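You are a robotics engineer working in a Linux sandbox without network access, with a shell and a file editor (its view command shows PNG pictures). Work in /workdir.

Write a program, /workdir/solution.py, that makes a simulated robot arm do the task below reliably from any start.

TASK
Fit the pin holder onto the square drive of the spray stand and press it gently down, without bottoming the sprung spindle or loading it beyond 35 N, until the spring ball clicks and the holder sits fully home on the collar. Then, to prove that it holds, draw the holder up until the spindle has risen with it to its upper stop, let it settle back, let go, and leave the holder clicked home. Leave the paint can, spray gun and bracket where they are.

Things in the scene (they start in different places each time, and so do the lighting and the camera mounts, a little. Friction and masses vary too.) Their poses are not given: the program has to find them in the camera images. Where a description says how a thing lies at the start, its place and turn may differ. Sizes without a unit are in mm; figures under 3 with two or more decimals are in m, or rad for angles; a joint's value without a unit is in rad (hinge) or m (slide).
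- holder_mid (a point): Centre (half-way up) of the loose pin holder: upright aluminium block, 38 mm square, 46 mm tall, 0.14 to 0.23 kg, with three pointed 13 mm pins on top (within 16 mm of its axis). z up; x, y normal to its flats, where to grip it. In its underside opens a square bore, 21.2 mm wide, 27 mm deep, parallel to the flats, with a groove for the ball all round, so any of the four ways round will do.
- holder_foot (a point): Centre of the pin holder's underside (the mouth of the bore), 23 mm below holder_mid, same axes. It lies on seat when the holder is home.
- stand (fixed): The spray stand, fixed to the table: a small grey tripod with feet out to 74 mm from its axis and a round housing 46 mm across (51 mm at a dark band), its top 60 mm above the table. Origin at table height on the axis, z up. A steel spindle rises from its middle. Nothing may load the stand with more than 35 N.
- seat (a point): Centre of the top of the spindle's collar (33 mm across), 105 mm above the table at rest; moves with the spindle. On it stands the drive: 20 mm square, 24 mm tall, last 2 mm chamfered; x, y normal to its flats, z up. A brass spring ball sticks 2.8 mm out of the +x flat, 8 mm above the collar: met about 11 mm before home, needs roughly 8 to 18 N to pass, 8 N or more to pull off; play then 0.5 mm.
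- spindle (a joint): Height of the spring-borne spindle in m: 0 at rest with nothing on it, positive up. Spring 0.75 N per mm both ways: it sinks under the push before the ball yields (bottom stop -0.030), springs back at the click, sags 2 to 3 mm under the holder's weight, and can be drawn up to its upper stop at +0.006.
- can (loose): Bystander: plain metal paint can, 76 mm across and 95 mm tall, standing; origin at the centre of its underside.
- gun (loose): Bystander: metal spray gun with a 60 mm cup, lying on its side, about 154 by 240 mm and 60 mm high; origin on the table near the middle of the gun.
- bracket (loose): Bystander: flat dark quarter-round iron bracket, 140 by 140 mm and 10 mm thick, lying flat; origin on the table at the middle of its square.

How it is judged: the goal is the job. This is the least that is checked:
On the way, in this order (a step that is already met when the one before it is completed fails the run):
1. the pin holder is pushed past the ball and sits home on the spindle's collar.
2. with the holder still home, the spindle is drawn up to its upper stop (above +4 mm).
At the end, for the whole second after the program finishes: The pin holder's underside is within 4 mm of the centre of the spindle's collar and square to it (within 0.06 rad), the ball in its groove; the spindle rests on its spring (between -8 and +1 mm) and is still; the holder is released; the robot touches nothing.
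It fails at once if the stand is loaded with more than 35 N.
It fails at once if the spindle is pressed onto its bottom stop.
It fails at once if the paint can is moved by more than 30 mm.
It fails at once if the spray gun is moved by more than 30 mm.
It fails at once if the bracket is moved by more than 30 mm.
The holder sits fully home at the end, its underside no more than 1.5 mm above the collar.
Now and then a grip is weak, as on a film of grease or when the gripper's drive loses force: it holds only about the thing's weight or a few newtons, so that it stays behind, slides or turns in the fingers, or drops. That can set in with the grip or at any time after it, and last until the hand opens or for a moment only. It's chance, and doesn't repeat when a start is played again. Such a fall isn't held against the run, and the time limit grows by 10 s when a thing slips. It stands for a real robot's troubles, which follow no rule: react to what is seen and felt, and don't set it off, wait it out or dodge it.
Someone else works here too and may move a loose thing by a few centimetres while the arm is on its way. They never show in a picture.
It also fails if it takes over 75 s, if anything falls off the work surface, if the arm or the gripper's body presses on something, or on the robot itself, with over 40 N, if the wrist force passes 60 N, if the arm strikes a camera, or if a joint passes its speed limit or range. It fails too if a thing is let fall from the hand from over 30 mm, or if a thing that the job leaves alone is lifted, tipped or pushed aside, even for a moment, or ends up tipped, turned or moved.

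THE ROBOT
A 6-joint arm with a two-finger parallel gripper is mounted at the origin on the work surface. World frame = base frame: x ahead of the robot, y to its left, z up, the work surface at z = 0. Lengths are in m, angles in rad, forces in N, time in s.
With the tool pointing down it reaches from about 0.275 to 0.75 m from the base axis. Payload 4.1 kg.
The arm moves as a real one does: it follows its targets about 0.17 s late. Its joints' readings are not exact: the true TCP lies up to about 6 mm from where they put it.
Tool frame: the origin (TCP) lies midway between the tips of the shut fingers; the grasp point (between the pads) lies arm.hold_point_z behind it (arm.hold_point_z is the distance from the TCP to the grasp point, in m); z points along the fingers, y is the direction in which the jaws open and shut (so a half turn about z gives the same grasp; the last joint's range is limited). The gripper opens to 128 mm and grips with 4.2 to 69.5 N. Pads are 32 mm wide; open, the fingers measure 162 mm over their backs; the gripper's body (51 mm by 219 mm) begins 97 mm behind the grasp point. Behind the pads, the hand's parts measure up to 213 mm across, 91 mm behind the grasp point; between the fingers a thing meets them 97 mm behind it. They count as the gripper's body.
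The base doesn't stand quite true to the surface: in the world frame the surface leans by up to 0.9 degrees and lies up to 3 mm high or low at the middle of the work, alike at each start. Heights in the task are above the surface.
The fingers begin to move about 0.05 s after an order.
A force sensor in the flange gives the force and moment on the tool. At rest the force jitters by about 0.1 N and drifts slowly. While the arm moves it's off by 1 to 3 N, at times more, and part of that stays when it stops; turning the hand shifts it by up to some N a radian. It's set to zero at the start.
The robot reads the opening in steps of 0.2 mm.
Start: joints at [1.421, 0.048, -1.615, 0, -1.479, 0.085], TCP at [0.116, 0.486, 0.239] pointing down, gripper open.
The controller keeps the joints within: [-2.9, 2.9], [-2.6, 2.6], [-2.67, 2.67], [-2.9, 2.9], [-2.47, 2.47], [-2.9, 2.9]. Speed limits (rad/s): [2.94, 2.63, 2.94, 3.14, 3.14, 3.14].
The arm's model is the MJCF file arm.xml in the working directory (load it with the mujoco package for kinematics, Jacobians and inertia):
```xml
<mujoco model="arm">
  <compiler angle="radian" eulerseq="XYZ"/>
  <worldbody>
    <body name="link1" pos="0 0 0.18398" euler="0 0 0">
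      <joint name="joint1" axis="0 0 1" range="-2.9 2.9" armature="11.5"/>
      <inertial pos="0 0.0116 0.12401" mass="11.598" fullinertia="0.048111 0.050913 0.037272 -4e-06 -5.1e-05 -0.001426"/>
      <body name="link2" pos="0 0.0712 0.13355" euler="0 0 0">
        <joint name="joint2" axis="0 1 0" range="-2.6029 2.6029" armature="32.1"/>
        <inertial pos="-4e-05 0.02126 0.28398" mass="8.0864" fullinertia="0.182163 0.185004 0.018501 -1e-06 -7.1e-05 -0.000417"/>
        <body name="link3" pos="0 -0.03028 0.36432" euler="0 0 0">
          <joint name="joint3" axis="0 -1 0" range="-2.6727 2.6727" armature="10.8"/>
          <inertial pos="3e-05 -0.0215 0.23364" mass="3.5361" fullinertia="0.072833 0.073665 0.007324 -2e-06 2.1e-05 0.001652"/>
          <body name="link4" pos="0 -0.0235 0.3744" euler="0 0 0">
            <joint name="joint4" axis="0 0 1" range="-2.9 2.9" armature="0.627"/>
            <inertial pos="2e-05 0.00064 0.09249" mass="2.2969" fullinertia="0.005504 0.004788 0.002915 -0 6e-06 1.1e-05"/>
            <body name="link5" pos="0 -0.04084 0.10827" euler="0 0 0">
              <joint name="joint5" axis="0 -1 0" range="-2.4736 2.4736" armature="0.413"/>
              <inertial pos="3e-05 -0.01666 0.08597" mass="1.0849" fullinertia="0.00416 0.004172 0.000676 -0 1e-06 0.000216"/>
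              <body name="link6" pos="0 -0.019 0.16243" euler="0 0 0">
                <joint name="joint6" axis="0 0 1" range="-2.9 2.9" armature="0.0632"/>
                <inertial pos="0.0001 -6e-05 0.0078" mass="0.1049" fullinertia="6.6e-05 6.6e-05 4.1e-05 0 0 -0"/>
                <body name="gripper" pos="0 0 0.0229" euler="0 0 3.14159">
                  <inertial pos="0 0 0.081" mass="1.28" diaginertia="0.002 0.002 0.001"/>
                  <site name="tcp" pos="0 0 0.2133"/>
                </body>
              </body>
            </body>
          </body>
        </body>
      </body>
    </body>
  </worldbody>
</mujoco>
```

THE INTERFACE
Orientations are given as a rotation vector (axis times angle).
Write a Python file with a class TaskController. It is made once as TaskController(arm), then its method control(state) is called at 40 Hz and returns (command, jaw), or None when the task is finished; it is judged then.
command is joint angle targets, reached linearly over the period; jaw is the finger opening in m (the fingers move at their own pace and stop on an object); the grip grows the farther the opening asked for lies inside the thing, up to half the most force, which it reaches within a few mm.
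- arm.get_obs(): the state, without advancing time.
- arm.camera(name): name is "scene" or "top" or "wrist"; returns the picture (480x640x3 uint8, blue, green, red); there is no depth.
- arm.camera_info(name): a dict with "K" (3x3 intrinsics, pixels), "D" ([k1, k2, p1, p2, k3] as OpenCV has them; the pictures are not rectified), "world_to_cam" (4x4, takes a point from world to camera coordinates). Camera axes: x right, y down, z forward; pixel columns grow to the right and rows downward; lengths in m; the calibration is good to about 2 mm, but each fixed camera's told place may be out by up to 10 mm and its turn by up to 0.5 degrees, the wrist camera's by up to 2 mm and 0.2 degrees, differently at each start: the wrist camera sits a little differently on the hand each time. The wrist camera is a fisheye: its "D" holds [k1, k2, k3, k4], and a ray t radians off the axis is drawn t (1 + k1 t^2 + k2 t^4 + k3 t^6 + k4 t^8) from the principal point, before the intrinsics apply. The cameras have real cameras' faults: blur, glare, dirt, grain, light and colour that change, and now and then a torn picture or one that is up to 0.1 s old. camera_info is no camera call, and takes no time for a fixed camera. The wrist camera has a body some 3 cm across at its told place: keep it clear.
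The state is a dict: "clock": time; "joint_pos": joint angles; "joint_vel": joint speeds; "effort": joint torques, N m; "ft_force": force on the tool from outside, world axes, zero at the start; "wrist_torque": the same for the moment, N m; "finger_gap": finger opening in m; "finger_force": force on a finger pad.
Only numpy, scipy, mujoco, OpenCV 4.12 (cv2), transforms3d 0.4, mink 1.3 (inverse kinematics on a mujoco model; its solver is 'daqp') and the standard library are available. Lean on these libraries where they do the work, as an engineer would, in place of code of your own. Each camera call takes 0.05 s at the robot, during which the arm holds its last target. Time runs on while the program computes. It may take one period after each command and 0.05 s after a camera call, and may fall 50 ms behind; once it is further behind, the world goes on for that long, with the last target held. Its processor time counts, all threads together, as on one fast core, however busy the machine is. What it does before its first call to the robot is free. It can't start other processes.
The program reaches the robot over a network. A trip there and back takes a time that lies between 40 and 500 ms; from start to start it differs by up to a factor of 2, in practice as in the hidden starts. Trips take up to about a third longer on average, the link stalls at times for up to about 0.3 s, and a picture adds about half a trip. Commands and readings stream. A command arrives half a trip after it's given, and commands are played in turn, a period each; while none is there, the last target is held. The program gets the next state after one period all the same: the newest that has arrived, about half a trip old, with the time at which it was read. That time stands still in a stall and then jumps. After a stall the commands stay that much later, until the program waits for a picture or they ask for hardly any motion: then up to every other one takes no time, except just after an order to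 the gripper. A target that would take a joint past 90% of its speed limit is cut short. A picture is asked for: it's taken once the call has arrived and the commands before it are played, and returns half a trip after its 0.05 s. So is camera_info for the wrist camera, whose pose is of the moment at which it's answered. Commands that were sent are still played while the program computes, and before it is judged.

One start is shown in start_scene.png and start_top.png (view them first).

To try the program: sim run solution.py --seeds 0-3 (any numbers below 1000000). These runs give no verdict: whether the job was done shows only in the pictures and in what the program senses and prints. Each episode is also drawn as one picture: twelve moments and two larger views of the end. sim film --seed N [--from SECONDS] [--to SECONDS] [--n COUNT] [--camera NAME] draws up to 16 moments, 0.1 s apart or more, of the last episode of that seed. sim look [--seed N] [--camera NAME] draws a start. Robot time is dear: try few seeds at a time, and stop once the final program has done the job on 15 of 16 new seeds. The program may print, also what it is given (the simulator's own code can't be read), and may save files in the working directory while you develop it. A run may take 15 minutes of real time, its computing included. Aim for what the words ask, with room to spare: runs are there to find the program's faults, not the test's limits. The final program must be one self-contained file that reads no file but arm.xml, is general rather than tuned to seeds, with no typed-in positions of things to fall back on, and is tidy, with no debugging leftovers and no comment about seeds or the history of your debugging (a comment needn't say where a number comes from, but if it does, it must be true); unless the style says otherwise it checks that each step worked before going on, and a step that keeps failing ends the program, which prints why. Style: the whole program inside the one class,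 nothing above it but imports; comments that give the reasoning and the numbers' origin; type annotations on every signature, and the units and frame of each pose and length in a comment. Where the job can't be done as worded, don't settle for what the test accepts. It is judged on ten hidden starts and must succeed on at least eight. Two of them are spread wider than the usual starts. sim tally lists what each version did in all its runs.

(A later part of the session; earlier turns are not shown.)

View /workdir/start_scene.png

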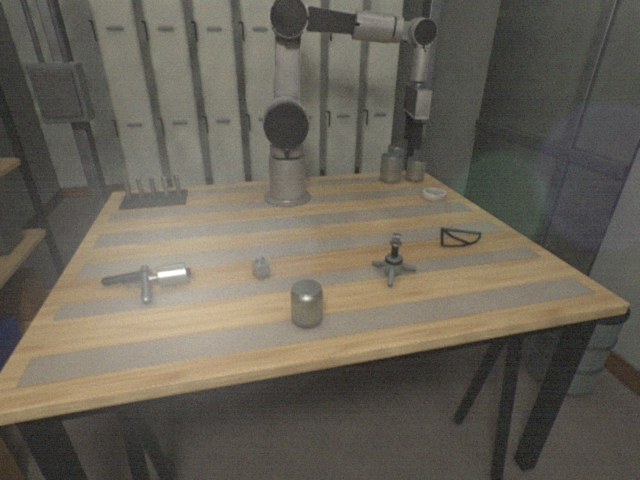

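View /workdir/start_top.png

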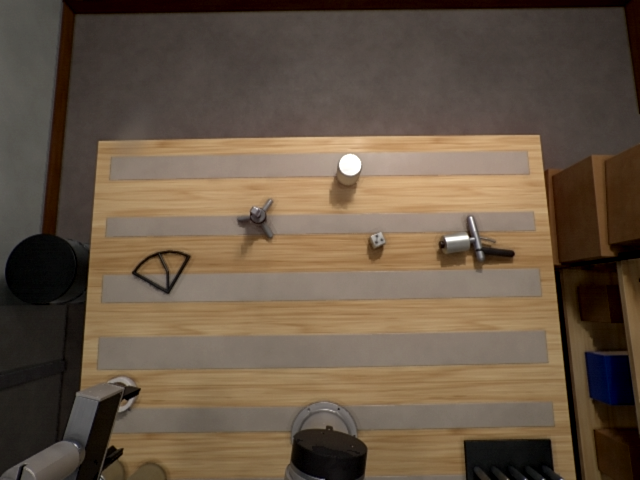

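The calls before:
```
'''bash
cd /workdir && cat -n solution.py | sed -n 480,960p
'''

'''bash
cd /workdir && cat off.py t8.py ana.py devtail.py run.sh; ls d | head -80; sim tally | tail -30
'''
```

```text
   480	            return [self._regrip]
   481	        return [self._approach, self._grasp, self._carry]
   482	
   483	    def _put_back(self, gap: float) -> Generator:
   484	        """Sets the holder down where it was picked up, letting go gap (m) above the surface."""
   485	        goal = self._pose((0, 0, gap)) @ self.origin @ np.linalg.inv(self.held)
   486	        if np.linalg.norm((goal - self.target)[:2, 3]) > 0.02:
   487	            yield from self._rise()
   488	            yield from self._move(self._pose((0, 0, self.TRAVEL - goal[2, 3])) @ goal, 0.3)
   489	            yield from self._move(self._pose((0, 0, 0.02)) @ goal)
   490	        with suppress(self.Failed):  # meeting the surface early does as well
   491	            yield from self._move(goal, 0.02)
   492	        yield from self._wait(0.3)
   493	        self.jaw, self.holder, self.misses = self.OPEN, self.origin, 0
   494	        yield from self._wait(0.3)
   495	
   496	    def _stand_up(self, view: View, lying: np.ndarray) -> Generator[None, None, np.ndarray]:
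   497	        """Stands the lying holder on its foot at a free spot, and returns that spot."""
   498	        # The pins are at the end that shows more contrast across the axis.
   499	        lying = max((lying, lying @ self._pose(turn=(0, 0, np.pi))),
   500	                    key=lambda pose: self._clutter(view, pose, (0.026, 0.034), (-0.014, 0.014), 0.02, pose[:3, 1]))
   501	        # The camera's side of the hand goes to the pins, to come uppermost. Where the last
   502	        # joint cannot turn that far, the closing fingers square the holder up.
   503	        place, bearing = lying[:3, 3], self._bearing(lying[:3, 3])
   504	        yaw = np.clip(self._nearest(self._yaw(lying), bearing, 2 * np.pi), bearing - 2.8, bearing + 2.8)
   505	        grip = self._over(place, yaw, self.surface + 0.011, -0.003)  # the pads 3 mm above the axis
   506	        if self._crowded(grip):
   507	            raise self.Failed("the holder lies too near the stand to be gripped")
   508	        yield from self._move(self._pose((0, 0, self.TRAVEL - grip[2, 3])) @ grip)
   509	        yield from self._move(self._pose((0, 0, 0.05)) @ grip)
   510	        yield from self._move(grip, 0.06)
   511	        yield from self._wait(0.4)
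   512	        try:
   513	            yield from self._shut(0.006)
   514	            yield from self._rise()
   515	            # Pitching the hand by 1.15 rad keeps its body 45 mm off the surface and leaves the
   516	            # holder leaning by 0.42 rad, well short of the 0.6 or so at which it would fall back.
   517	            spot = self._free_spot()
   518	            pitched = spot @ self._pose(turn=(0, -1.15, 0))
   519	            edge = np.array([-0.026, 0.0, -0.011])  # the foot's edge that lands, hand frame
   520	            pitched[:3, 3] += (0, 0, 0.002) - pitched[:3, :3] @ edge
   521	            above = self._pose((0, 0, self.TRAVEL - pitched[2, 3])) @ pitched
   522	            yield from self._move(self._over(spot[:3, 3], self._yaw(spot), self.TRAVEL), 0.3)
   523	            yield from self._move(above)
   524	            self._check_gap()
   525	            yield from self._move(self._pose((0, 0, 0.015)) @ pitched, 0.2)
   526	            yield from self._move(pitched, 0.02)
   527	            yield from self._wait(0.4)
   528	        finally:
   529	            self.jaw = self.OPEN
   530	        self.places = [spot[:3, 3]]
   531	        yield from self._wait(0.5)
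   532	        yield from self._move(above)
   533	        return spot[:3, 3]
   534	
   535	    def _free_spot(self) -> np.ndarray:
   536	        """The pose on the surface, x along the fingers, with the most room for the pitched
   537	        hand and wrist, which reach 0.4 m behind it. Pointing across the base's bearing keeps
   538	        the wrist within reach and away from its singular pose."""
   539	        spots = [self._pose(turn=(0, 0, bearing)) @ self._pose((radius, 0, self.surface), (0, 0, side * 1.4))
   540	                 for radius in (0.33, 0.39, 0.45) for bearing in (-0.6, -0.3, 0, 0.3, 0.6) for side in (-1, 1)]
   541	        return min(spots, key=lambda spot: self._clutter(self.overview, spot, (-0.4, 0.12), (-0.14, 0.14), 0.03)
   542	                   + 0.002 * abs(self._yaw(spot) - self._yaw(self.target)))
   543	
   544	    def _see_on_drive(self) -> Generator[None, None, bool]:
   545	        """Returns whether the holder, just let go, is on the drive; if so, sets self.holder."""
   546	        yield from self._wait(0.5)
   547	        axis = self._pose(self.seat[:3, 3], (0, 0, self._yaw(self.stand)))
   548	        starts = [axis @ self._pose((0, 0, z)) for z in np.arange(-0.003, 0.025, 0.005)]
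   549	        starts += [axis @ self._pose((0, 0, z), (0, -0.09, 0)) for z in (0.006, 0.01)]  # tilted by the ball
   550	        for _ in range(3):
   551	            holder, quality = self._best_fit((yield from self._look()), starts, self.ON_AXIS)
   552	            if quality > self.FAIR_FIT:
   553	                self.holder = holder
   554	                return True
   555	        return False
   556	
   557	    def _regrip(self) -> Generator:
   558	        """Takes a fresh grip on the holder where it sits on the drive."""
   559	        # It rests on the collar or on the ball, whose heights are known better than seen.
   560	        height = self.holder[2, 3] - self.seat[2, 3]
   561	        if height < self.BALL + 0.003:
   562	            height = (0.0 if height < self.BETWEEN else self.BALL) - self.SAG
   563	        self.holder = self.seat @ self._pose((0, 0, height))
   564	        # The camera's mount is off along y by as much as a gripped holder seems off centre.
   565	        yield from self._move(self.holder @ self._pose((0, -self.held[1, 3], self.GRIP)), 0.06)
   566	        yield from self._settle()
   567	        self.engaged = True
   568	        yield from self._shut()
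   569	        yield from self._slipped()
   570	
   571	    # ----------------------------------------------------------------------------- motion
   572	
   573	    def _read(self, state: dict) -> None:
   574	        """Takes in a state: the hand's pose, the wrench, and whether and where it lost the holder."""
   575	        self.state = state
   576	        self.sensed.update(state["joint_pos"])
   577	        tool = self.sensed.get_transform_frame_to_world("tcp", "site").as_matrix()
   578	        self.hand = self.table.T @ tool @ self.flip
   579	        self.wrenches.append(np.r_[state["ft_force"], state["wrist_torque"]])
   580	        if state["finger_gap"] > 0.034:
   581	            self.last_grip = self.hand[:3, 3]
   582	        else:
   583	            self.dropped = True
   584	
   585	    def _aim(self, hand: np.ndarray) -> None:
   586	        """Makes a hand pose near the present target the new target."""
   587	        self.target = hand
   588	        self.task.set_target(mink.SE3.from_matrix(self.table @ hand @ self.flip))
   589	        for _ in range(2):
   590	            velocity = mink.solve_ik(self.planned, [self.task], 1.0, "daqp", damping=1e-6)
   591	            self.planned.integrate_inplace(velocity, 1.0)
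   592	
   593	    def _move(self, goal: np.ndarray, speed: float = 0.45) -> Generator:
   594	        """Moves the hand to a pose with least jerk, at a mean speed (m/s) of at most speed.
   595	        The path runs in cylinder coordinates, which keeps it off the base and keeps the last
   596	        joint from winding up."""
   597	        ends = []
   598	        for pose in (self.target, goal):
   599	            bearing = self._bearing(pose[:3, 3])
   600	            attitude = Rotation.from_euler("z", -bearing) * Rotation.from_matrix(pose[:3, :3])
   601	            ends.append(np.r_[np.hypot(*pose[:2, 3]), bearing, pose[2, 3], attitude.as_rotvec()])
   602	        way = ends[1] - ends[0]
   603	        length = np.linalg.norm(way[:3] * (1, ends[1][0], 1))
   604	        turn = max(abs(way[1]), np.linalg.norm(way[3:]))
   605	        tilt = np.linalg.norm((goal - self.target)[:3, 2])
   606	        # This holds the peaks to 2 m/s^2 and to about 80% of the joints' speed limits; a tilt
   607	        # goes slower than a turn, since it swings the whole wrist.
   608	        seconds = max(length / speed, 1.7 * np.sqrt(length), turn / 1.1, tilt / 0.45, 0.1)
   609	        force = self.wrenches[-1][2]
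   610	        for u in np.linspace(0, 1, int(seconds / self.PERIOD) + 1)[1:]:
   611	            radius, bearing, z, *attitude = ends[0] + way * u ** 3 * (10 - 15 * u + 6 * u * u)
   612	            self._aim(self._pose(turn=(0, 0, bearing)) @ self._pose((radius, 0, z), attitude))
   613	            yield
   614	            if way[2] < -0.005 and self.wrenches[-1][2] > force + 10:  # motion alone gives about 3 N
   615	                yield from self._move(self._pose((0, 0, 0.005)) @ self.hand)
   616	                raise self.Failed("the hand met something on its way down")
   617	
   618	    def _rise(self) -> Generator:
   619	        """Goes straight up to the height for crossing."""
   620	        if self.target[2, 3] < self.TRAVEL - 0.002:
   621	            yield from self._move(self._raised(self.TRAVEL - self.target[2, 3]))
   622	
   623	    def _wait(self, seconds: float) -> Generator:
   624	        """Holds the target."""
   625	        for _ in range(round(seconds / self.PERIOD)):
   626	            yield
   627	
   628	    def _settle(self) -> Generator:
   629	        """Waits, 1.5 s at most, until the hand rests within 0.4 mm of its target."""
   630	        calm = 0
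   631	        for _ in range(60):
   632	            yield
   633	            near = np.linalg.norm((self.hand - self.target)[:3, 3]) < 0.0004
   634	            calm = calm + 1 if near and abs(self.state["joint_vel"]).max() < 0.015 else 0
   635	            if calm == 3:
   636	                return
   637	
   638	    # --------------------------------------------------------------------------- geometry
   639	
   640	    def _raised(self, by: float) -> np.ndarray:
   641	        """The target hand pose, higher by so many m."""
   642	        return self._pose((0, 0, by)) @ self.target
   643	
   644	    def _over(self, point: np.ndarray, yaw: float, z: float, back: float = 0.0) -> np.ndarray:
   645	        """The upright hand pose at height z that has the point under x = back, hand frame."""
   646	        return self._pose((point[0], point[1], z), (0, 0, yaw)) @ self._pose((-back, 0, 0))
   647	
   648	    @staticmethod
   649	    def _pose(place: ArrayLike = (0, 0, 0), turn: ArrayLike = (0, 0, 0)) -> np.ndarray:
   650	        """A pose from a place (m) and a rotation vector (rad)."""
   651	        pose = np.eye(4)
   652	        pose[:3, :3], pose[:3, 3] = Rotation.from_rotvec(turn).as_matrix(), place
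   653	        return pose
   654	
   655	    @staticmethod
   656	    def _apply(pose: np.ndarray, points: ArrayLike) -> np.ndarray:
   657	        """Takes points (..., 3) from a pose's own frame to the frame it is given in."""
   658	        return np.asarray(points) @ pose[:3, :3].T + pose[:3, 3]
   659	
   660	    @staticmethod
   661	    def _yaw(pose: np.ndarray) -> float:
   662	        """The heading of a pose's x axis."""
   663	        return float(np.arctan2(pose[1, 0], pose[0, 0]))
   664	
   665	    @staticmethod
   666	    def _bearing(point: np.ndarray) -> float:
   667	        """The heading from the base to a point; about the hand's yaw with its last joint at 0."""
   668	        return float(np.arctan2(point[1], point[0]))
   669	
   670	    @staticmethod
   671	    def _nearest(yaw: float, wanted: float, step: float) -> float:
   672	        """Yaw plus the whole number of steps that brings it nearest to wanted."""
   673	        return yaw + step * round((wanted - yaw) / step)
   674	
   675	    @staticmethod
   676	    def _turns(span: int, step: int) -> np.ndarray:
   677	        """Rotation matrices about z, from 0 up to span in steps, both in degrees."""
   678	        return Rotation.from_euler("z", np.arange(0, span, step)[:, None], degrees=True).as_matrix()
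   679	
   680	    # ------------------------------------------------------------------------ edge models
   681	    # A model is a table of short strokes in the thing's own frame: start (3), end (3), kind,
   682	    # weight. "Patterns" serve the search from any direction above; "edges" are what is seen
   683	    # from the camera's place, eye, given in the same frame. Sizes that the task does not give
   684	    # (legs, the band's height, bevels, pin circle) were measured in wrist camera pictures.
   685	
   686	    @staticmethod
   687	    def _strokes(corners: ArrayLike, pieces: int, kind: int, weight: float = 1.0) -> np.ndarray:
   688	        """The line through the corners, each side cut into so many strokes."""
   689	        corners = np.asarray(corners)
   690	        points = np.linspace(corners[:-1], corners[1:], pieces + 1, axis=1)
   691	        starts, ends = points[:, :-1].reshape(-1, 3), points[:, 1:].reshape(-1, 3)
   692	        return np.c_[starts, ends, np.tile((kind, weight), (len(starts), 1))]
   693	
   694	    @staticmethod
   695	    def _ring(radius: float, z: float, sides: int) -> np.ndarray:
   696	        """The corners, anticlockwise and closed, of a polygon drawn around a circle."""
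   697	        angles = (np.arange(sides + 1) + 0.5) * 2 * np.pi / sides
   698	        corner = radius / np.cos(np.pi / sides)
   699	        return np.c_[corner * np.cos(angles), corner * np.sin(angles), np.full(sides + 1, z)]
   700	
   701	    def _leg_edges(self, eye: ArrayLike) -> np.ndarray:
   702	        """The outlines of the three 15 mm legs. Their shadows blur them in brightness, but they
   703	        are bluer than both the wood and its grey stripes."""
   704	        edges = []
   705	        for turn in self._turns(360, 120):
   706	            root, foot = turn @ (0.032, 0, 0.028), turn @ (0.064, 0, 0.012)
   707	            side = np.cross(foot - root, eye - root)
   708	            side *= 0.0075 / np.linalg.norm(side)
   709	            edges += [self._strokes((root + side, foot + side), 4, self.BLUE),
   710	                      self._strokes((foot - side, root - side), 4, self.BLUE)]
   711	        return np.vstack(edges)
   712	
   713	    def _drive_edges(self) -> np.ndarray:
   714	        """The squares below and above the drive's 2 mm chamfer."""
   715	        top = self.SEAT + self.DRIVE
   716	        return np.vstack([self._strokes(self._ring(0.010, top - 0.002, 4), 3, self.ANY, 1.5),
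   717	                          self._strokes(self._ring(0.008, top, 4), 3, self.ANY, 0.7)])
   718	
   719	    def _stand_pattern(self) -> np.ndarray:
   720	        """Legs, toes and the dark band."""
   721	        toes = [self._strokes((turn @ (0.073, -0.003, 0.008), turn @ (0.073, 0.003, 0.008)), 1, self.BLUE)
   722	                for turn in self._turns(360, 120)]
< truncated lines 244-250 >
...0255, 0.056, 24), 1, self.DARK),
   730	                           self._strokes(self._ring(0.0165, self.SEAT, 16), 1, self.ANY, 0.5)])
   731	        middles = (edges[:, :3] + edges[:, 3:6]) / 2
   732	        seen = np.ones(len(edges), bool)
   733	        # Slices, 1.5 mm oversize, through band and collar (round) and the drive (square).
   734	        for z, radius, norm in ((0.056, 0.027, 2), (0.100, 0.018, 2), (0.105, 0.018, 2),
   735	                                (0.112, 0.0115, np.inf), (0.120, 0.0115, np.inf), (0.127, 0.0115, np.inf)):
   736	            crossing = middles + (eye - middles) * (z - middles[:, 2:]) / (eye[2] - middles[:, 2:])
   737	            seen &= (middles[:, 2] > z - 1e-4) | (np.linalg.norm(crossing[:, :2], norm, axis=1) > radius)
   738	        return edges[seen]
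   739	
   740	    def _holder_pattern(self) -> np.ndarray:
   741	        """The top's square and the three dark pins, 12 mm from the axis."""
   742	        pins = [self._strokes(self._ring(0.0035, 0.049, 4) + turn @ (0.012, 0, 0), 1, self.DARK, 0.8)
   743	                for turn in self._turns(360, 120)]
   744	        return np.vstack([self._strokes(self._ring(0.0185, 0.046, 4), 4, self.ANY), *pins])
   745	
   746	    def _holder_edges(self, eye: np.ndarray) -> np.ndarray:
   747	        """The standing holder's block."""
   748	        return self._block_edges(eye, np.array([0.019, 0.019, 0.046]))
   749	
   750	    def _lying_pattern(self) -> np.ndarray:
   751	        """The flat that is uppermost when the holder lies on its side."""
   752	        return self._lying_edges(np.array([0, 0, 1.0]))
   753	
   754	    def _lying_edges(self, eye: np.ndarray) -> np.ndarray:
   755	        """The lying holder's block; origin on the surface under its middle, x along its axis."""
   756	        return self._block_edges(eye, np.array([0.023, 0.019, 0.038]))
   757	
   758	    def _block_edges(self, eye: np.ndarray, corner: np.ndarray) -> np.ndarray:
   759	        """A block on z = 0, given by an upper corner: the middle of the 1 mm bevel round its top
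   760	        (the lighting decides which of its edges shows), and the sides that face the eye."""
   761	        signs = self._ring(1.0, 1.0, 4)
   762	        base, posts = signs * (*corner[:2], 0.0005), signs * (corner - (0.0003, 0.0003, 0.001))
   763	        outward = (signs[:-1] + signs[1:])[:, :2] / 2
   764	        facing = outward @ eye[:2] > abs(outward) @ corner[:2] + 0.012  # and not just edge-on
   765	        edges = [self._strokes(signs * (corner - 0.0005), 6, self.ANY)]
   766	        for i in range(4):
   767	            if facing[i]:
   768	                edges.append(self._strokes(base[i:i + 2], 6, self.ANY))
   769	            if facing[i] or facing[i - 1]:
   770	                edges.append(self._strokes((posts[i] * (1, 1, 0), posts[i]), 3, self.ANY))
   771	        return np.vstack(edges)
   772	
   773	    # ----------------------------------------------------------------------------- vision
   774	
   775	    def _view(self, picture: np.ndarray, lens: dict, to_cam: np.ndarray) -> View:
   776	        """Takes off the veil of glare, then logarithms, so that contrast does not depend on
   777	        the lighting; the 25 grey levels added tame the grain in the dark."""
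   778	        smooth = cv2.GaussianBlur(picture.astype(np.float32), (0, 0), 0.6)
   779	        veil = np.percentile(smooth[::4, ::4], 2, axis=(0, 1)).astype(np.float32)
   780	        blue, green, red = cv2.split(np.maximum(smooth - veil, 0) + 25)
   781	        planes = cv2.merge([cv2.log(0.2 * blue + 0.5 * green + 0.3 * red), cv2.log(red / blue)])
   782	        return self.View(planes, lens["K"], lens["D"], to_cam)
   783	
   784	    def _top_view(self) -> View:
   785	        """A picture from the top camera, table frame."""
   786	        lens = self.arm.camera_info("top")
   787	        return self._view(self.arm.camera("top"), lens, lens["world_to_cam"] @ self.table)
   788	
   789	    def _look(self) -> Generator[None, None, View]:
   790	        """A wrist picture, table frame. It is taken at rest, so its age does not matter."""
   791	        yield from self._settle()
   792	        picture = self.arm.camera("wrist")
   793	        self._read(self.arm.get_obs())
   794	        return self._view(picture, self.lens, self.hand_to_cam @ np.linalg.inv(self.hand))
   795	
   796	    def _project(self, view: View, points: np.ndarray) -> np.ndarray:
   797	        """The pixels (..., 2) of points (..., 3) in the view's frame."""
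   798	        seen = self._apply(view.to_cam, points.reshape(-1, 3))
   799	        if len(view.D) == 4:
   800	            pixels = cv2.fisheye.distortPoints((seen[:, :2] / seen[:, 2:])[None], view.K, view.D)
   801	        else:
   802	            pixels = cv2.projectPoints(seen, np.zeros(3), np.zeros(3), view.K, view.D)[0]
   803	        return pixels.reshape(*points.shape[:-1], 2)
   804	
   805	    @staticmethod
   806	    def _sample(view: View, pixels: np.ndarray) -> np.ndarray:
   807	        """Both planes' values at the pixels (n, ..., 2)."""
   808	        grid = pixels.reshape(len(pixels), -1, 2).astype(np.float32)
   809	        values = cv2.remap(view.planes, grid, None, cv2.INTER_CUBIC, borderMode=cv2.BORDER_REPLICATE)
   810	        return values.reshape(pixels.shape)
   811	
   812	    def _clutter(self, view: View, frame: np.ndarray, xs: tuple[float, float], ys: tuple[float, float],
   813	                 z: float, along: ArrayLike = (0, 1, 0)) -> float:
   814	        """The contrast over 4 mm along a direction (table frame), within a rectangle at height
   815	        z in a frame. The surface's grain and stripes run along y, so contrast along y means
   816	        that a thing is there."""
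   817	        grid = np.stack(np.meshgrid(np.linspace(*xs, 60), np.linspace(*ys, 40), z), -1).reshape(40, 60, 3)
   818	        ahead, behind = (self._sample(view, self._project(view, self._apply(frame, grid) + np.multiply(step, along)))
   819	                         for step in (0.002, -0.002))
   820	        return float(np.sqrt(np.mean(np.sum((ahead - behind) ** 2, axis=2))))
   821	
   822	    def _scan(self, view: View, pattern: np.ndarray, turns: np.ndarray, zoom: int) -> list[np.ndarray]:
   823	        """The three likeliest distinct places for a pattern in the arm's reach ahead of it."""
   824	        tiles = [(x, y, 0.0) for x in np.arange(0.28, 0.77, 0.08) for y in np.arange(-0.52, 0.53, 0.08)
   825	                 if np.hypot(x, y) < 0.80]
   826	        places = []
   827	        for _, pose in self._search(view, pattern, turns, tiles, 0.042, zoom):
   828	            if all(np.linalg.norm(pose[:3, 3] - place) > 0.06 for place in places):
   829	                places.append(pose[:3, 3])
   830	        return places[:3]
   831	
   832	    def _edge_maps(self, view: View, low: np.ndarray, high: np.ndarray, zoom: int) -> np.ndarray:
   833	        """For the pixels from low to high, enlarged by zoom: how surely (0 to 255) an edge of
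   834	        each kind and direction lies there. It saturates, so shape counts and not contrast."""
   835	        size = ((high - low) * zoom).astype(int)
   836	        window = cv2.warpAffine(view.planes, np.c_[np.eye(2) / zoom, low], tuple(size),
   837	                                flags=cv2.INTER_CUBIC | cv2.WARP_INVERSE_MAP, borderMode=cv2.BORDER_REPLICATE)
   838	        du, dv = (np.stack(cv2.split(cv2.Sobel(window, -1, i, 1 - i, scale=zoom / 8))) for i in (1, 0))
   839	        power = du * du + dv * dv
   840	        power = np.stack([power.sum(0), *power])  # by kind: ANY, DARK, BLUE
   841	        # Half the score is reached at twice the picture's usual slope, or 1 to 2% a pixel.
   842	        floor = np.maximum(np.float32([0.02, 0.02, 0.01]) ** 2, 4 * np.median(power[:, ::4, ::4], axis=(1, 2)))
   843	        gain = 255 / ((power + floor[:, None, None]) * (power + 1e-9))
   844	        half = self.BINS // 2
   845	        maps = np.empty((3, self.BINS, *window.shape[:2]), np.uint8)
   846	        for i, angle in enumerate(np.linspace(0, np.pi, half, endpoint=False, dtype=np.float32)):
   847	            slope = np.cos(angle) * du + np.sin(angle) * dv
   848	            square = slope * slope
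   849	            maps[0, i] = maps[0, i + half] = square.sum(0) ** 2 * gain[0]
   850	            strength = square * square * gain[1:]
   851	            maps[1:, i], maps[1:, i + half] = strength * (slope > 0), strength * (slope < 0)
   852	        return maps
   853	
   854	    def _search(self, view: View, pattern: np.ndarray, turns: np.ndarray, places: ArrayLike,
   855	                span: float, zoom: int = 1) -> list[tuple[float, np.ndarray]]:
   856	        """Tries a pattern in every turn (n, 3, 3) and at every pixel within span (m, in x and y)
   857	        of each place. Returns each place's best score (0 to 1) and pose, the best first."""
   858	        places = np.asarray(places)
   859	        turned = np.einsum("tij,sej->tsei", turns, pattern[:, :6].reshape(-1, 2, 3))
   860	        points = turned.reshape(-1, 3)
   861	        bounds = np.c_[points.min(0), points.max(0)] + np.outer((1.5, 1.5, 0), (-span, span))
   862	        box = self._project(view, places[:, None] + np.stack(np.meshgrid(*bounds), -1).reshape(-1, 3))
   863	        low, high = np.floor(box.min((0, 1))) - 8, np.ceil(box.max((0, 1))) + 8
   864	        maps = self._edge_maps(view, low, high, zoom)
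   865	        kinds = pattern[:, 6].astype(int)
   866	        weights = (pattern[:, 7] / pattern[:, 7].sum() / 255).astype(np.float32)
   867	        found = []
   868	        for place in places:
   869	            # Near one place, moving the thing merely shifts its picture, by scale pixels a m.
   870	            probe = self._project(view, place + points.mean(0) + np.diag((0.01, 0.01, 0.0))) * zoom
   871	            scale = (probe[:2] - probe[2]).T / 0.01
   872	            reach = int(span * np.sqrt(abs(np.linalg.det(scale)))) + 1
   873	            ends = (self._project(view, turned + place) - low) * zoom
   874	            run = ends[:, :, 1] - ends[:, :, 0]
   875	            bins = np.rint(np.arctan2(run[..., 0], -run[..., 1]) / (2 * np.pi) * self.BINS).astype(int) % self.BINS
   876	            windows = sliding_window_view(maps, (2 * reach + 1,) * 2, axis=(2, 3))
   877	            corners = np.rint(ends.mean(2)).astype(int) - reach
   878	            u, v = corners[..., 0].clip(0, windows.shape[3] - 1), corners[..., 1].clip(0, windows.shape[2] - 1)
   879	            scores = np.stack([np.tensordot(weights, windows[kinds, bins[t], v[t], u[t]], 1)
   880	                               for t in range(len(turns))])
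   881	            best, row, column = np.unravel_index(scores.argmax(), scores.shape)
   882	            pose = self._pose(place + np.r_[np.linalg.solve(scale, (column - reach, row - reach)), 0])
   883	            pose[:3, :3] = turns[best]
   884	            found.append((float(scores.max()), pose))
   885	        return sorted(found, key=lambda match: -match[0])
   886	
   887	    def _match_edges(self, view: View, edges: np.ndarray, pose: np.ndarray, width: float) -> np.ndarray:
   888	        """Looks across each stroke for an edge within about width pixels. One row for each:
   889	        pixels it moves per unit change of pose (6), pixels to the edge, clarity (0 to 1), weight."""
   890	        ends = self._apply(pose, edges[:, :6].reshape(-1, 2, 3))
   891	        pixels = self._project(view, ends)
   892	        run = pixels[:, 1] - pixels[:, 0]
   893	        normal = np.c_[-run[:, 1], run[:, 0]] / (np.linalg.norm(run, axis=1, keepdims=True) + 1e-9)
   894	        offsets = np.arange(-6, 6.01, 0.5)  # pixels
   895	        along = pixels[:, :1] + np.linspace(0.1, 0.9, 5)[:, None] * run[:, None]
   896	        profile = self._sample(view, along[:, :, None] + offsets[:, None] * normal[:, None, None]).mean(1)
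   897	        slope = profile[:, 2:] - profile[:, :-2]
   898	        slope = np.choose(edges[:, 6:7].astype(int),
   899	                          [np.linalg.norm(slope, axis=2), slope[..., 0].clip(0), 2 * slope[..., 1].clip(0)])
   900	        peaks = (slope[:, 1:-1] >= slope[:, :-2]) & (slope[:, 1:-1] > slope[:, 2:])
   901	        nearness = np.exp(-0.5 * (offsets[2:-2] / (1.5 * width)) ** 2)
   902	        best = np.argmax(peaks * np.sqrt(slope[:, 1:-1]) * nearness, axis=1)
   903	        rows = np.arange(len(edges))
   904	        before, top, after = (slope[rows, best + i] for i in range(3))
   905	        # A parabola through the peak places the edge to a fraction of a pixel.
   906	        gap = offsets[best + 2] + 0.25 * np.clip((before - after) / np.minimum(before - 2 * top + after, -1e-9), -1, 1)
   907	        clarity = peaks[rows, best] * top ** 2 / (top ** 2 + 0.025 ** 2)
   908	        middles = ends.mean(1)
   909	        nudged = self._project(view, middles[:, None] + 1e-4 * np.eye(4, 3))
   910	        rate = np.einsum("nij,nj->ni", nudged[:, :3] - nudged[:, 3:], normal) / 1e-4
   911	        return np.c_[rate, np.cross(middles - pose[:3, 3], rate), gap, clarity, edges[:, 7]]
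   912	
   913	    def _fit(self, views: list[View], model: Callable[[np.ndarray], np.ndarray], start: np.ndarray,
   914	             spread: Sequence[float]) -> tuple[np.ndarray, float]:
   915	        """Draws a model onto the edges in the views by reweighted least squares, matching ever
   916	        more narrowly. Returns its pose (views' frame) and the share found within a pixel."""
   917	        pose, change = start, np.zeros(6)
   918	        prior = np.diag((0.5 / np.asarray(spread)) ** 2)  # an edge is good to half a pixel
   919	        for width in (2.5, 1.5, 1.0, 0.7, 0.7):
   920	            matches = np.vstack([self._match_edges(view, model(np.linalg.inv(view.to_cam @ pose)[:3, 3]), pose, width)
   921	                                 for view in views])
   922	            rates, (gap, clarity, weight) = matches[:, :6], matches[:, 6:].T
   923	            step = np.zeros(6)
   924	            for _ in range(5):
   925	                trusted = rates.T * weight * clarity / (1 + ((gap - rates @ step) / (0.7 * width)) ** 2)
   926	                step = np.linalg.solve(trusted @ rates + prior, trusted @ gap - prior @ change)
   927	            change += step
   928	            pose = self._pose(start[:3, 3] + change[:3], change[3:])
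   929	            pose[:3, :3] = pose[:3, :3] @ start[:3, :3]
   930	        return pose, float(np.average(clarity * (abs(gap - rates @ step) < 1), weights=weight))
   931	
   932	    def _best_fit(self, view: View, starts: list[np.ndarray], spread: Sequence[float]) -> tuple[np.ndarray, float]:
   933	        """The best of the holder's fits from several starting poses (view's frame)."""
   934	        return max((self._fit([view], self._holder_edges, start, spread) for start in starts), key=lambda fit: fit[1])
```

```text
import pickle,numpy as np,importlib,solution
from scipy.spatial.transform import Rotation
np.set_printoptions(precision=2,suppress=True,linewidth=170)
c=object.__new__(solution.TaskController)
def show(T): return np.r_[T[:3,3]*1000,np.degrees(Rotation.from_matrix(T[:3,:3]).as_euler('ZYX'))].round(1)
def load(s):
    L,P,F,N,h2c=pickle.load(open(f'd/s{s}.pkl','rb'));return L,P,F,N,h2c,[c._view(p[1],*p[2]) for p in P]
from off import *
import cv2,time,glob
c.dropped=True;C=solution.TaskController
for s in (7,9,12,14,15,17,18):
    L,P,F,N,h2c,W=load(s);c.surface=L[-1]['seat'][2,3]-.105;c.seat=L[-1]['seat']
    for i,p in enumerate(P):
        if abs(p[3][2,3]-.18)<.002 and any(f[0]==i and abs(f[3][2,3])<.005 and f[5]=='_holder_edges' for f in F):
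            pl=c._apply(p[3],(.07,0,0));c.dropped=False;a=c._spot_holder(W[i],pl);c.dropped=True;b=c._spot_holder(W[i],pl)
            tiles=[(pl[0]+x,pl[1]+y,c.surface) for x in (-.07,0,.07) for y in (-.07,0,.07)];sc,g=c._search(W[i],c._lying_pattern(),c._turns(180,6),tiles,.037)[0];T,q=c._fit([W[i]],c._lying_edges,g,C.STANDING)
            print(s,i,'standing %.2f lying %.2f+%.2f=%.2f'%(a[0],sc,q,sc+q),b[2],show(b[1]),[round(c._clutter(W[i],p,(.026,.034),(-.014,.014),.02,p[:3,1]),2) for p in (T,T@c._pose(turn=(0,0,np.pi)))])
    c.overview=W[0];c.target=P[4][3];t=time.time();print('   spot',show(c._free_spot()),round(time.time()-t,2))
info=pickle.load(open(sorted(glob.glob('d/p_*'))[0],'rb'))['top'][1];M=[]
tiles=[(x,y,0.) for x in np.arange(.28,.77,.08) for y in np.arange(-.52,.53,.08) if np.hypot(x,y)<.8]
for s in range(1,61):
    w=c._view(cv2.imread(f'looks/top_{s}.png'),info,info['world_to_cam']);r=[]
    for pat,t,z in ((c._stand_pattern(),c._turns(120,6),1),(c._holder_pattern(),c._turns(360,10),2)):
        f=c._search(w,pat,t,tiles,.042,z);b=f[0];n=next(g for g in f if np.linalg.norm(g[1][:3,3]-b[1][:3,3])>.06);r.append(b[0]-n[0])
    M.append(r)
print(np.sort(M,0)[:8].T,np.argsort(M,0)[:8].T+1)
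import sys,pickle,cv2,numpy as np
from plot import plot
def fits(seeds,f='m.png',W=10,half=48,z=2):
    rows=[]
    for s in seeds:
        L,P,F,N,_=pickle.load(open(f'd/s{s}.pkl','rb'));last={}
        for x in F: last[x[0]]=x
        o=[]
        for i,x in sorted(last.items()):
            uv=x[1];c=np.rint(uv.reshape(-1,2).mean(0)).astype(int);M=np.array([[z,0,z*(half-c[0])],[0,z,z*(half-c[1])]],float)
            im=cv2.warpAffine(P[i][1],M,(2*half*z,)*2,flags=cv2.INTER_CUBIC)
            for a,b in (uv-c+half)*z:
                a,b=a+.3*(b-a),b+.3*(a-b);cv2.line(im,tuple((a*16).astype(int)),tuple((b*16).astype(int)),(0,0,255),1,cv2.LINE_AA,4)
            cv2.putText(im,f's{s} #{i} {P[i][0]:.1f} q{x[2]:.2f}',(2,12),0,.42,(255,0,0));o.append(im)
        o+=[o[0]*0]*(-len(o)%W);rows+=[np.hstack(o[i:i+W]) for i in range(0,len(o),W)]
    cv2.imwrite(f,np.vstack(rows))
def force(s,f='m2.png'):
    L,P,F,N,_=pickle.load(open(f'd/s{s}.pkl','rb'));L=[l for l in L if l['zero'].any()];I=np.linalg.inv(L[0]['seat'])
    h=np.array([(I@l['hand']@l['held'])[:3,3] for l in L])*1e3;a=np.array([(I@l['target']@l['held'])[:3,3] for l in L])*1e3
    w=np.array([np.r_[l['ft_force'],l['wrist_torque']]-l['zero'] for l in L]);R=I[:3,:3]
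    plot([l['clock'] for l in L],[('F',w[:,:3]@R.T),('side from M, Mz*50',np.c_[(np.c_[-w[:,4],w[:,3],0*w[:,0]]/.22@R.T)[:,:2],w[:,5]*50]),('h asked rest',np.clip(np.c_[h[:,2],a[:,2],h[:,2]+w[:,2]/.75],-30,32)),('xy',np.c_[h[:,:2],a[:,:2]].clip(-4,4))],f,H=300)
if __name__=='__main__':
    if sys.argv[1]=='fits':fits(sys.argv[2:])
    else:
        o=[]
        for s in sys.argv[2:]:force(s);o.append(cv2.imread('m2.png'))
        cv2.imwrite('m2.png',o[0] if len(o)==1 else np.vstack([cv2.resize(x,None,fx=1,fy=.75,interpolation=cv2.INTER_AREA) for x in o]))

import pickle, time, os
Base = TaskController
class TaskController(Base):
    def __init__(s, arm):
        s.L=[]; s.P=[]; s.F=[]; s.N=[]; s.ids={}; s.keep=[]; s.quiet=False; s.stage=''; s.t0=0; s.count={}
        super().__init__(arm)
        for n in '_survey_stand _approach _grasp _carry _press _draw _release _recover _regrip _put_back _stand_up'.split():
            if hasattr(s,n): setattr(s,n,s._wrap(n,getattr(s,n)))
    def _wrap(s,n,f):
        def g(*a):
            i=len(s.L); s.stage=n; s.t0=s.state['clock']; s.count[n]=s.count.get(n,0)+1
            if n in('_recover','_regrip','_put_back','_stand_up'): s._note(n)
            r=yield from f(*a)
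            W=np.array([np.r_[l['ft_force'],l['wrist_torque']]-s.zero for l in s.L[i:]] or [np.zeros(6)])
            if n=='_survey_stand': s._note('seat',s.seat,s.surface)
            if n=='_press': s._note('PRESS peak',W[:,2].max(),'side',abs(W[:,3:5]).max()/.22,'home',s._feel()[3],'seat shift',list((s.seat[:3,:3].T@(s.seat-s.seat0)[:3,3])[:2]*1e3))
            if n=='_carry': s.seat0=s.seat.copy()
            if n=='_draw': s._note('DRAW peak',np.convolve(W[:,2],[.25]*4).min(),'side',abs(W[:,3:5]).max()/.22,'top',max((l['hand']@s.held-s.seat)[2,3] for l in s.L[i:]),'level',s._feel()[3])
            if n=='_release': s._note('END',np.linalg.inv(s.seat)@s.holder)
            return r
        return g
    def _note(s,*a):
        def f(x):
            if isinstance(x,np.ndarray) and x.shape==(4,4): return str(np.r_[x[:3,3]*1000,np.degrees(Rotation.from_matrix(x[:3,:3]).as_euler('ZYX'))].round(1).tolist())
            if isinstance(x,(float,np.floating)): return f'{x:.4f}' if abs(x)<.1 else f'{x:.2f}'
            if isinstance(x,list): return str(np.round(x,2))
            return str(x)
        s.N.append(f"{s.state['clock']:.1f} "+' '.join(map(f,a))); print(s.N[-1])
    def _view(s,p,info,tc):
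        v=super()._view(p,info,tc); s.P.append((s.state['clock'],p,(info,tc),s.hand.copy())); s.ids[id(v.planes)]=len(s.P)-1; s.keep.append(v); return v
    def _search(s,view,pattern,turns,places,span,zoom=1):
        r=super()._search(view,pattern,turns,places,span,zoom); s.sc=r[0][0]; return r
    def _best_fit(s,view,starts,spread):
        s.quiet=True; r=super()._best_fit(view,starts,spread); s.quiet=False; s._rec(view,s._holder_edges,r,starts[0],spread); return r
    def _fit_slid(s,view):
        s.quiet=True; r=super()._fit_slid(view); s.quiet=False; s._rec(view,s._holder_edges,r,s.held,s.SLID); return r
    def _rec(s,v,model,r,start,spread):
        s.F.append((s.ids[id(v.planes)],s._project(v,s._apply(r[0],model(np.linalg.inv(v.to_cam@r[0])[:3,3])[:,:6].reshape(-1,2,3))),r[1],r[0].copy(),start.copy(),model.__name__))
        s._note('  fit',next((k for k in dir(Base) if getattr(Base,k) is spread),''),r[1],r[0],getattr(s,'sc',''));s.sc=''
    def _fit(s,views,model,start,spread):
        r=super()._fit(views,model,start,spread)
        if not s.quiet: s._rec(views[-1],model,r,start,spread)
        return r
    def control(s,st):
        try: r=super().control(st)
        except Exception:
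            import traceback; print(traceback.format_exc()); r=None
        if r is not None and 'fault' in globals(): r=fault(s,r)
        s.L.append(dict(st,hand=s.hand.copy(),target=s.target.copy(),zero=s.zero.copy(),held=s.held.copy(),seat=s.seat.copy(),stage=s.stage))
        if r is None or (st['clock']>73 and not hasattr(s,'saved')):
            s.saved=1; n=f'd/r_{abs(hash(s.P[0][2][1].round(5).tobytes()))%100000}.pkl'; pickle.dump((s.L,s.P,s.F,s.N,s.hand_to_cam),open(n,'wb')); print('LOG',n)
        return r
cat solution.py ${2:-/dev/null} devtail.py > dev.py; sim run dev.py --seeds $1 | tee out_$1.txt
python - <<P
import re,os
for b in open('out_$1.txt').read().split('\nseed '):
    m=re.search(r'LOG (\S+)',b); s=re.match(r'(?:seed )?(\d+):',b)
    if m and s: os.rename(m[1],f'd/s{s[1]}.pkl')
P
p_1799222865_455.pkl
p_1799222865_789.pkl
s1001.pkl
s1004.pkl
s12.pkl
s14.pkl
s15.pkl
s16.pkl
s17.pkl
s18.pkl
s19.pkl
s20.pkl
s21.pkl
s23.pkl
s3.pkl
s4.pkl
s5.pkl
s6.pkl
s7.pkl
s9.pkl
w1.pkl
w2.pkl
versions 1-5: 14 runs
version 6, dev.py: 1 runs, on seeds 15; peak wrist force 10 N, highest fall 0 mm, largest shift of a thing to be left alone 0 mm
version 7, dev.py: 1 runs, on seeds 16; peak wrist force 3 N, highest fall 0 mm, largest shift of a thing to be left alone 0 mm
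version 8, dev.py: 2 runs, on seeds 17-18; peak wrist force 11 N, highest fall 130 mm, largest shift of a thing to be left alone 0 mm
version 9, dev.py: 1 runs, on seeds 17; peak wrist force 9 N, highest fall 116 mm, largest shift of a thing to be left alone 0 mm
version 10, dev.py: 1 runs, on seeds 16; peak wrist force 18 N, highest fall 4 mm, largest shift of a thing to be left alone 0 mm
version 11, dev.py: 1 runs, on seeds 16; peak wrist force 16 N, highest fall 0 mm, largest shift of a thing to be left alone 0 mm
version 12, dev.py: 1 runs, on seeds 19; peak wrist force 17 N, highest fall 0 mm, largest shift of a thing to be left alone 0 mm
version 13, dev.py: 2 runs, on seeds 20,22; peak wrist force 61 N, highest fall 138 mm, largest shift of a thing to be left alone 0 mm
version 14, dev.py: 2 runs, on seeds 19,21; peak wrist force 12 N, highest fall 0 mm, largest shift of a thing to be left alone 0 mm
version 15, dev.py: 1 runs, on seeds 23; peak wrist force 9 N, highest fall 129 mm, largest shift of a thing to be left alone 0 mm
version 16, solution.py as it stands: 8 runs, on seeds 1000-1007; peak wrist force 12 N, highest fall 0 mm, largest shift of a thing to be left alone 0 mm
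version 17, dev.py: 2 runs, on seeds 1001,1004; peak wrist force 10 N, highest fall 0 mm, largest shift of a thing to be left alone 0 mm
```

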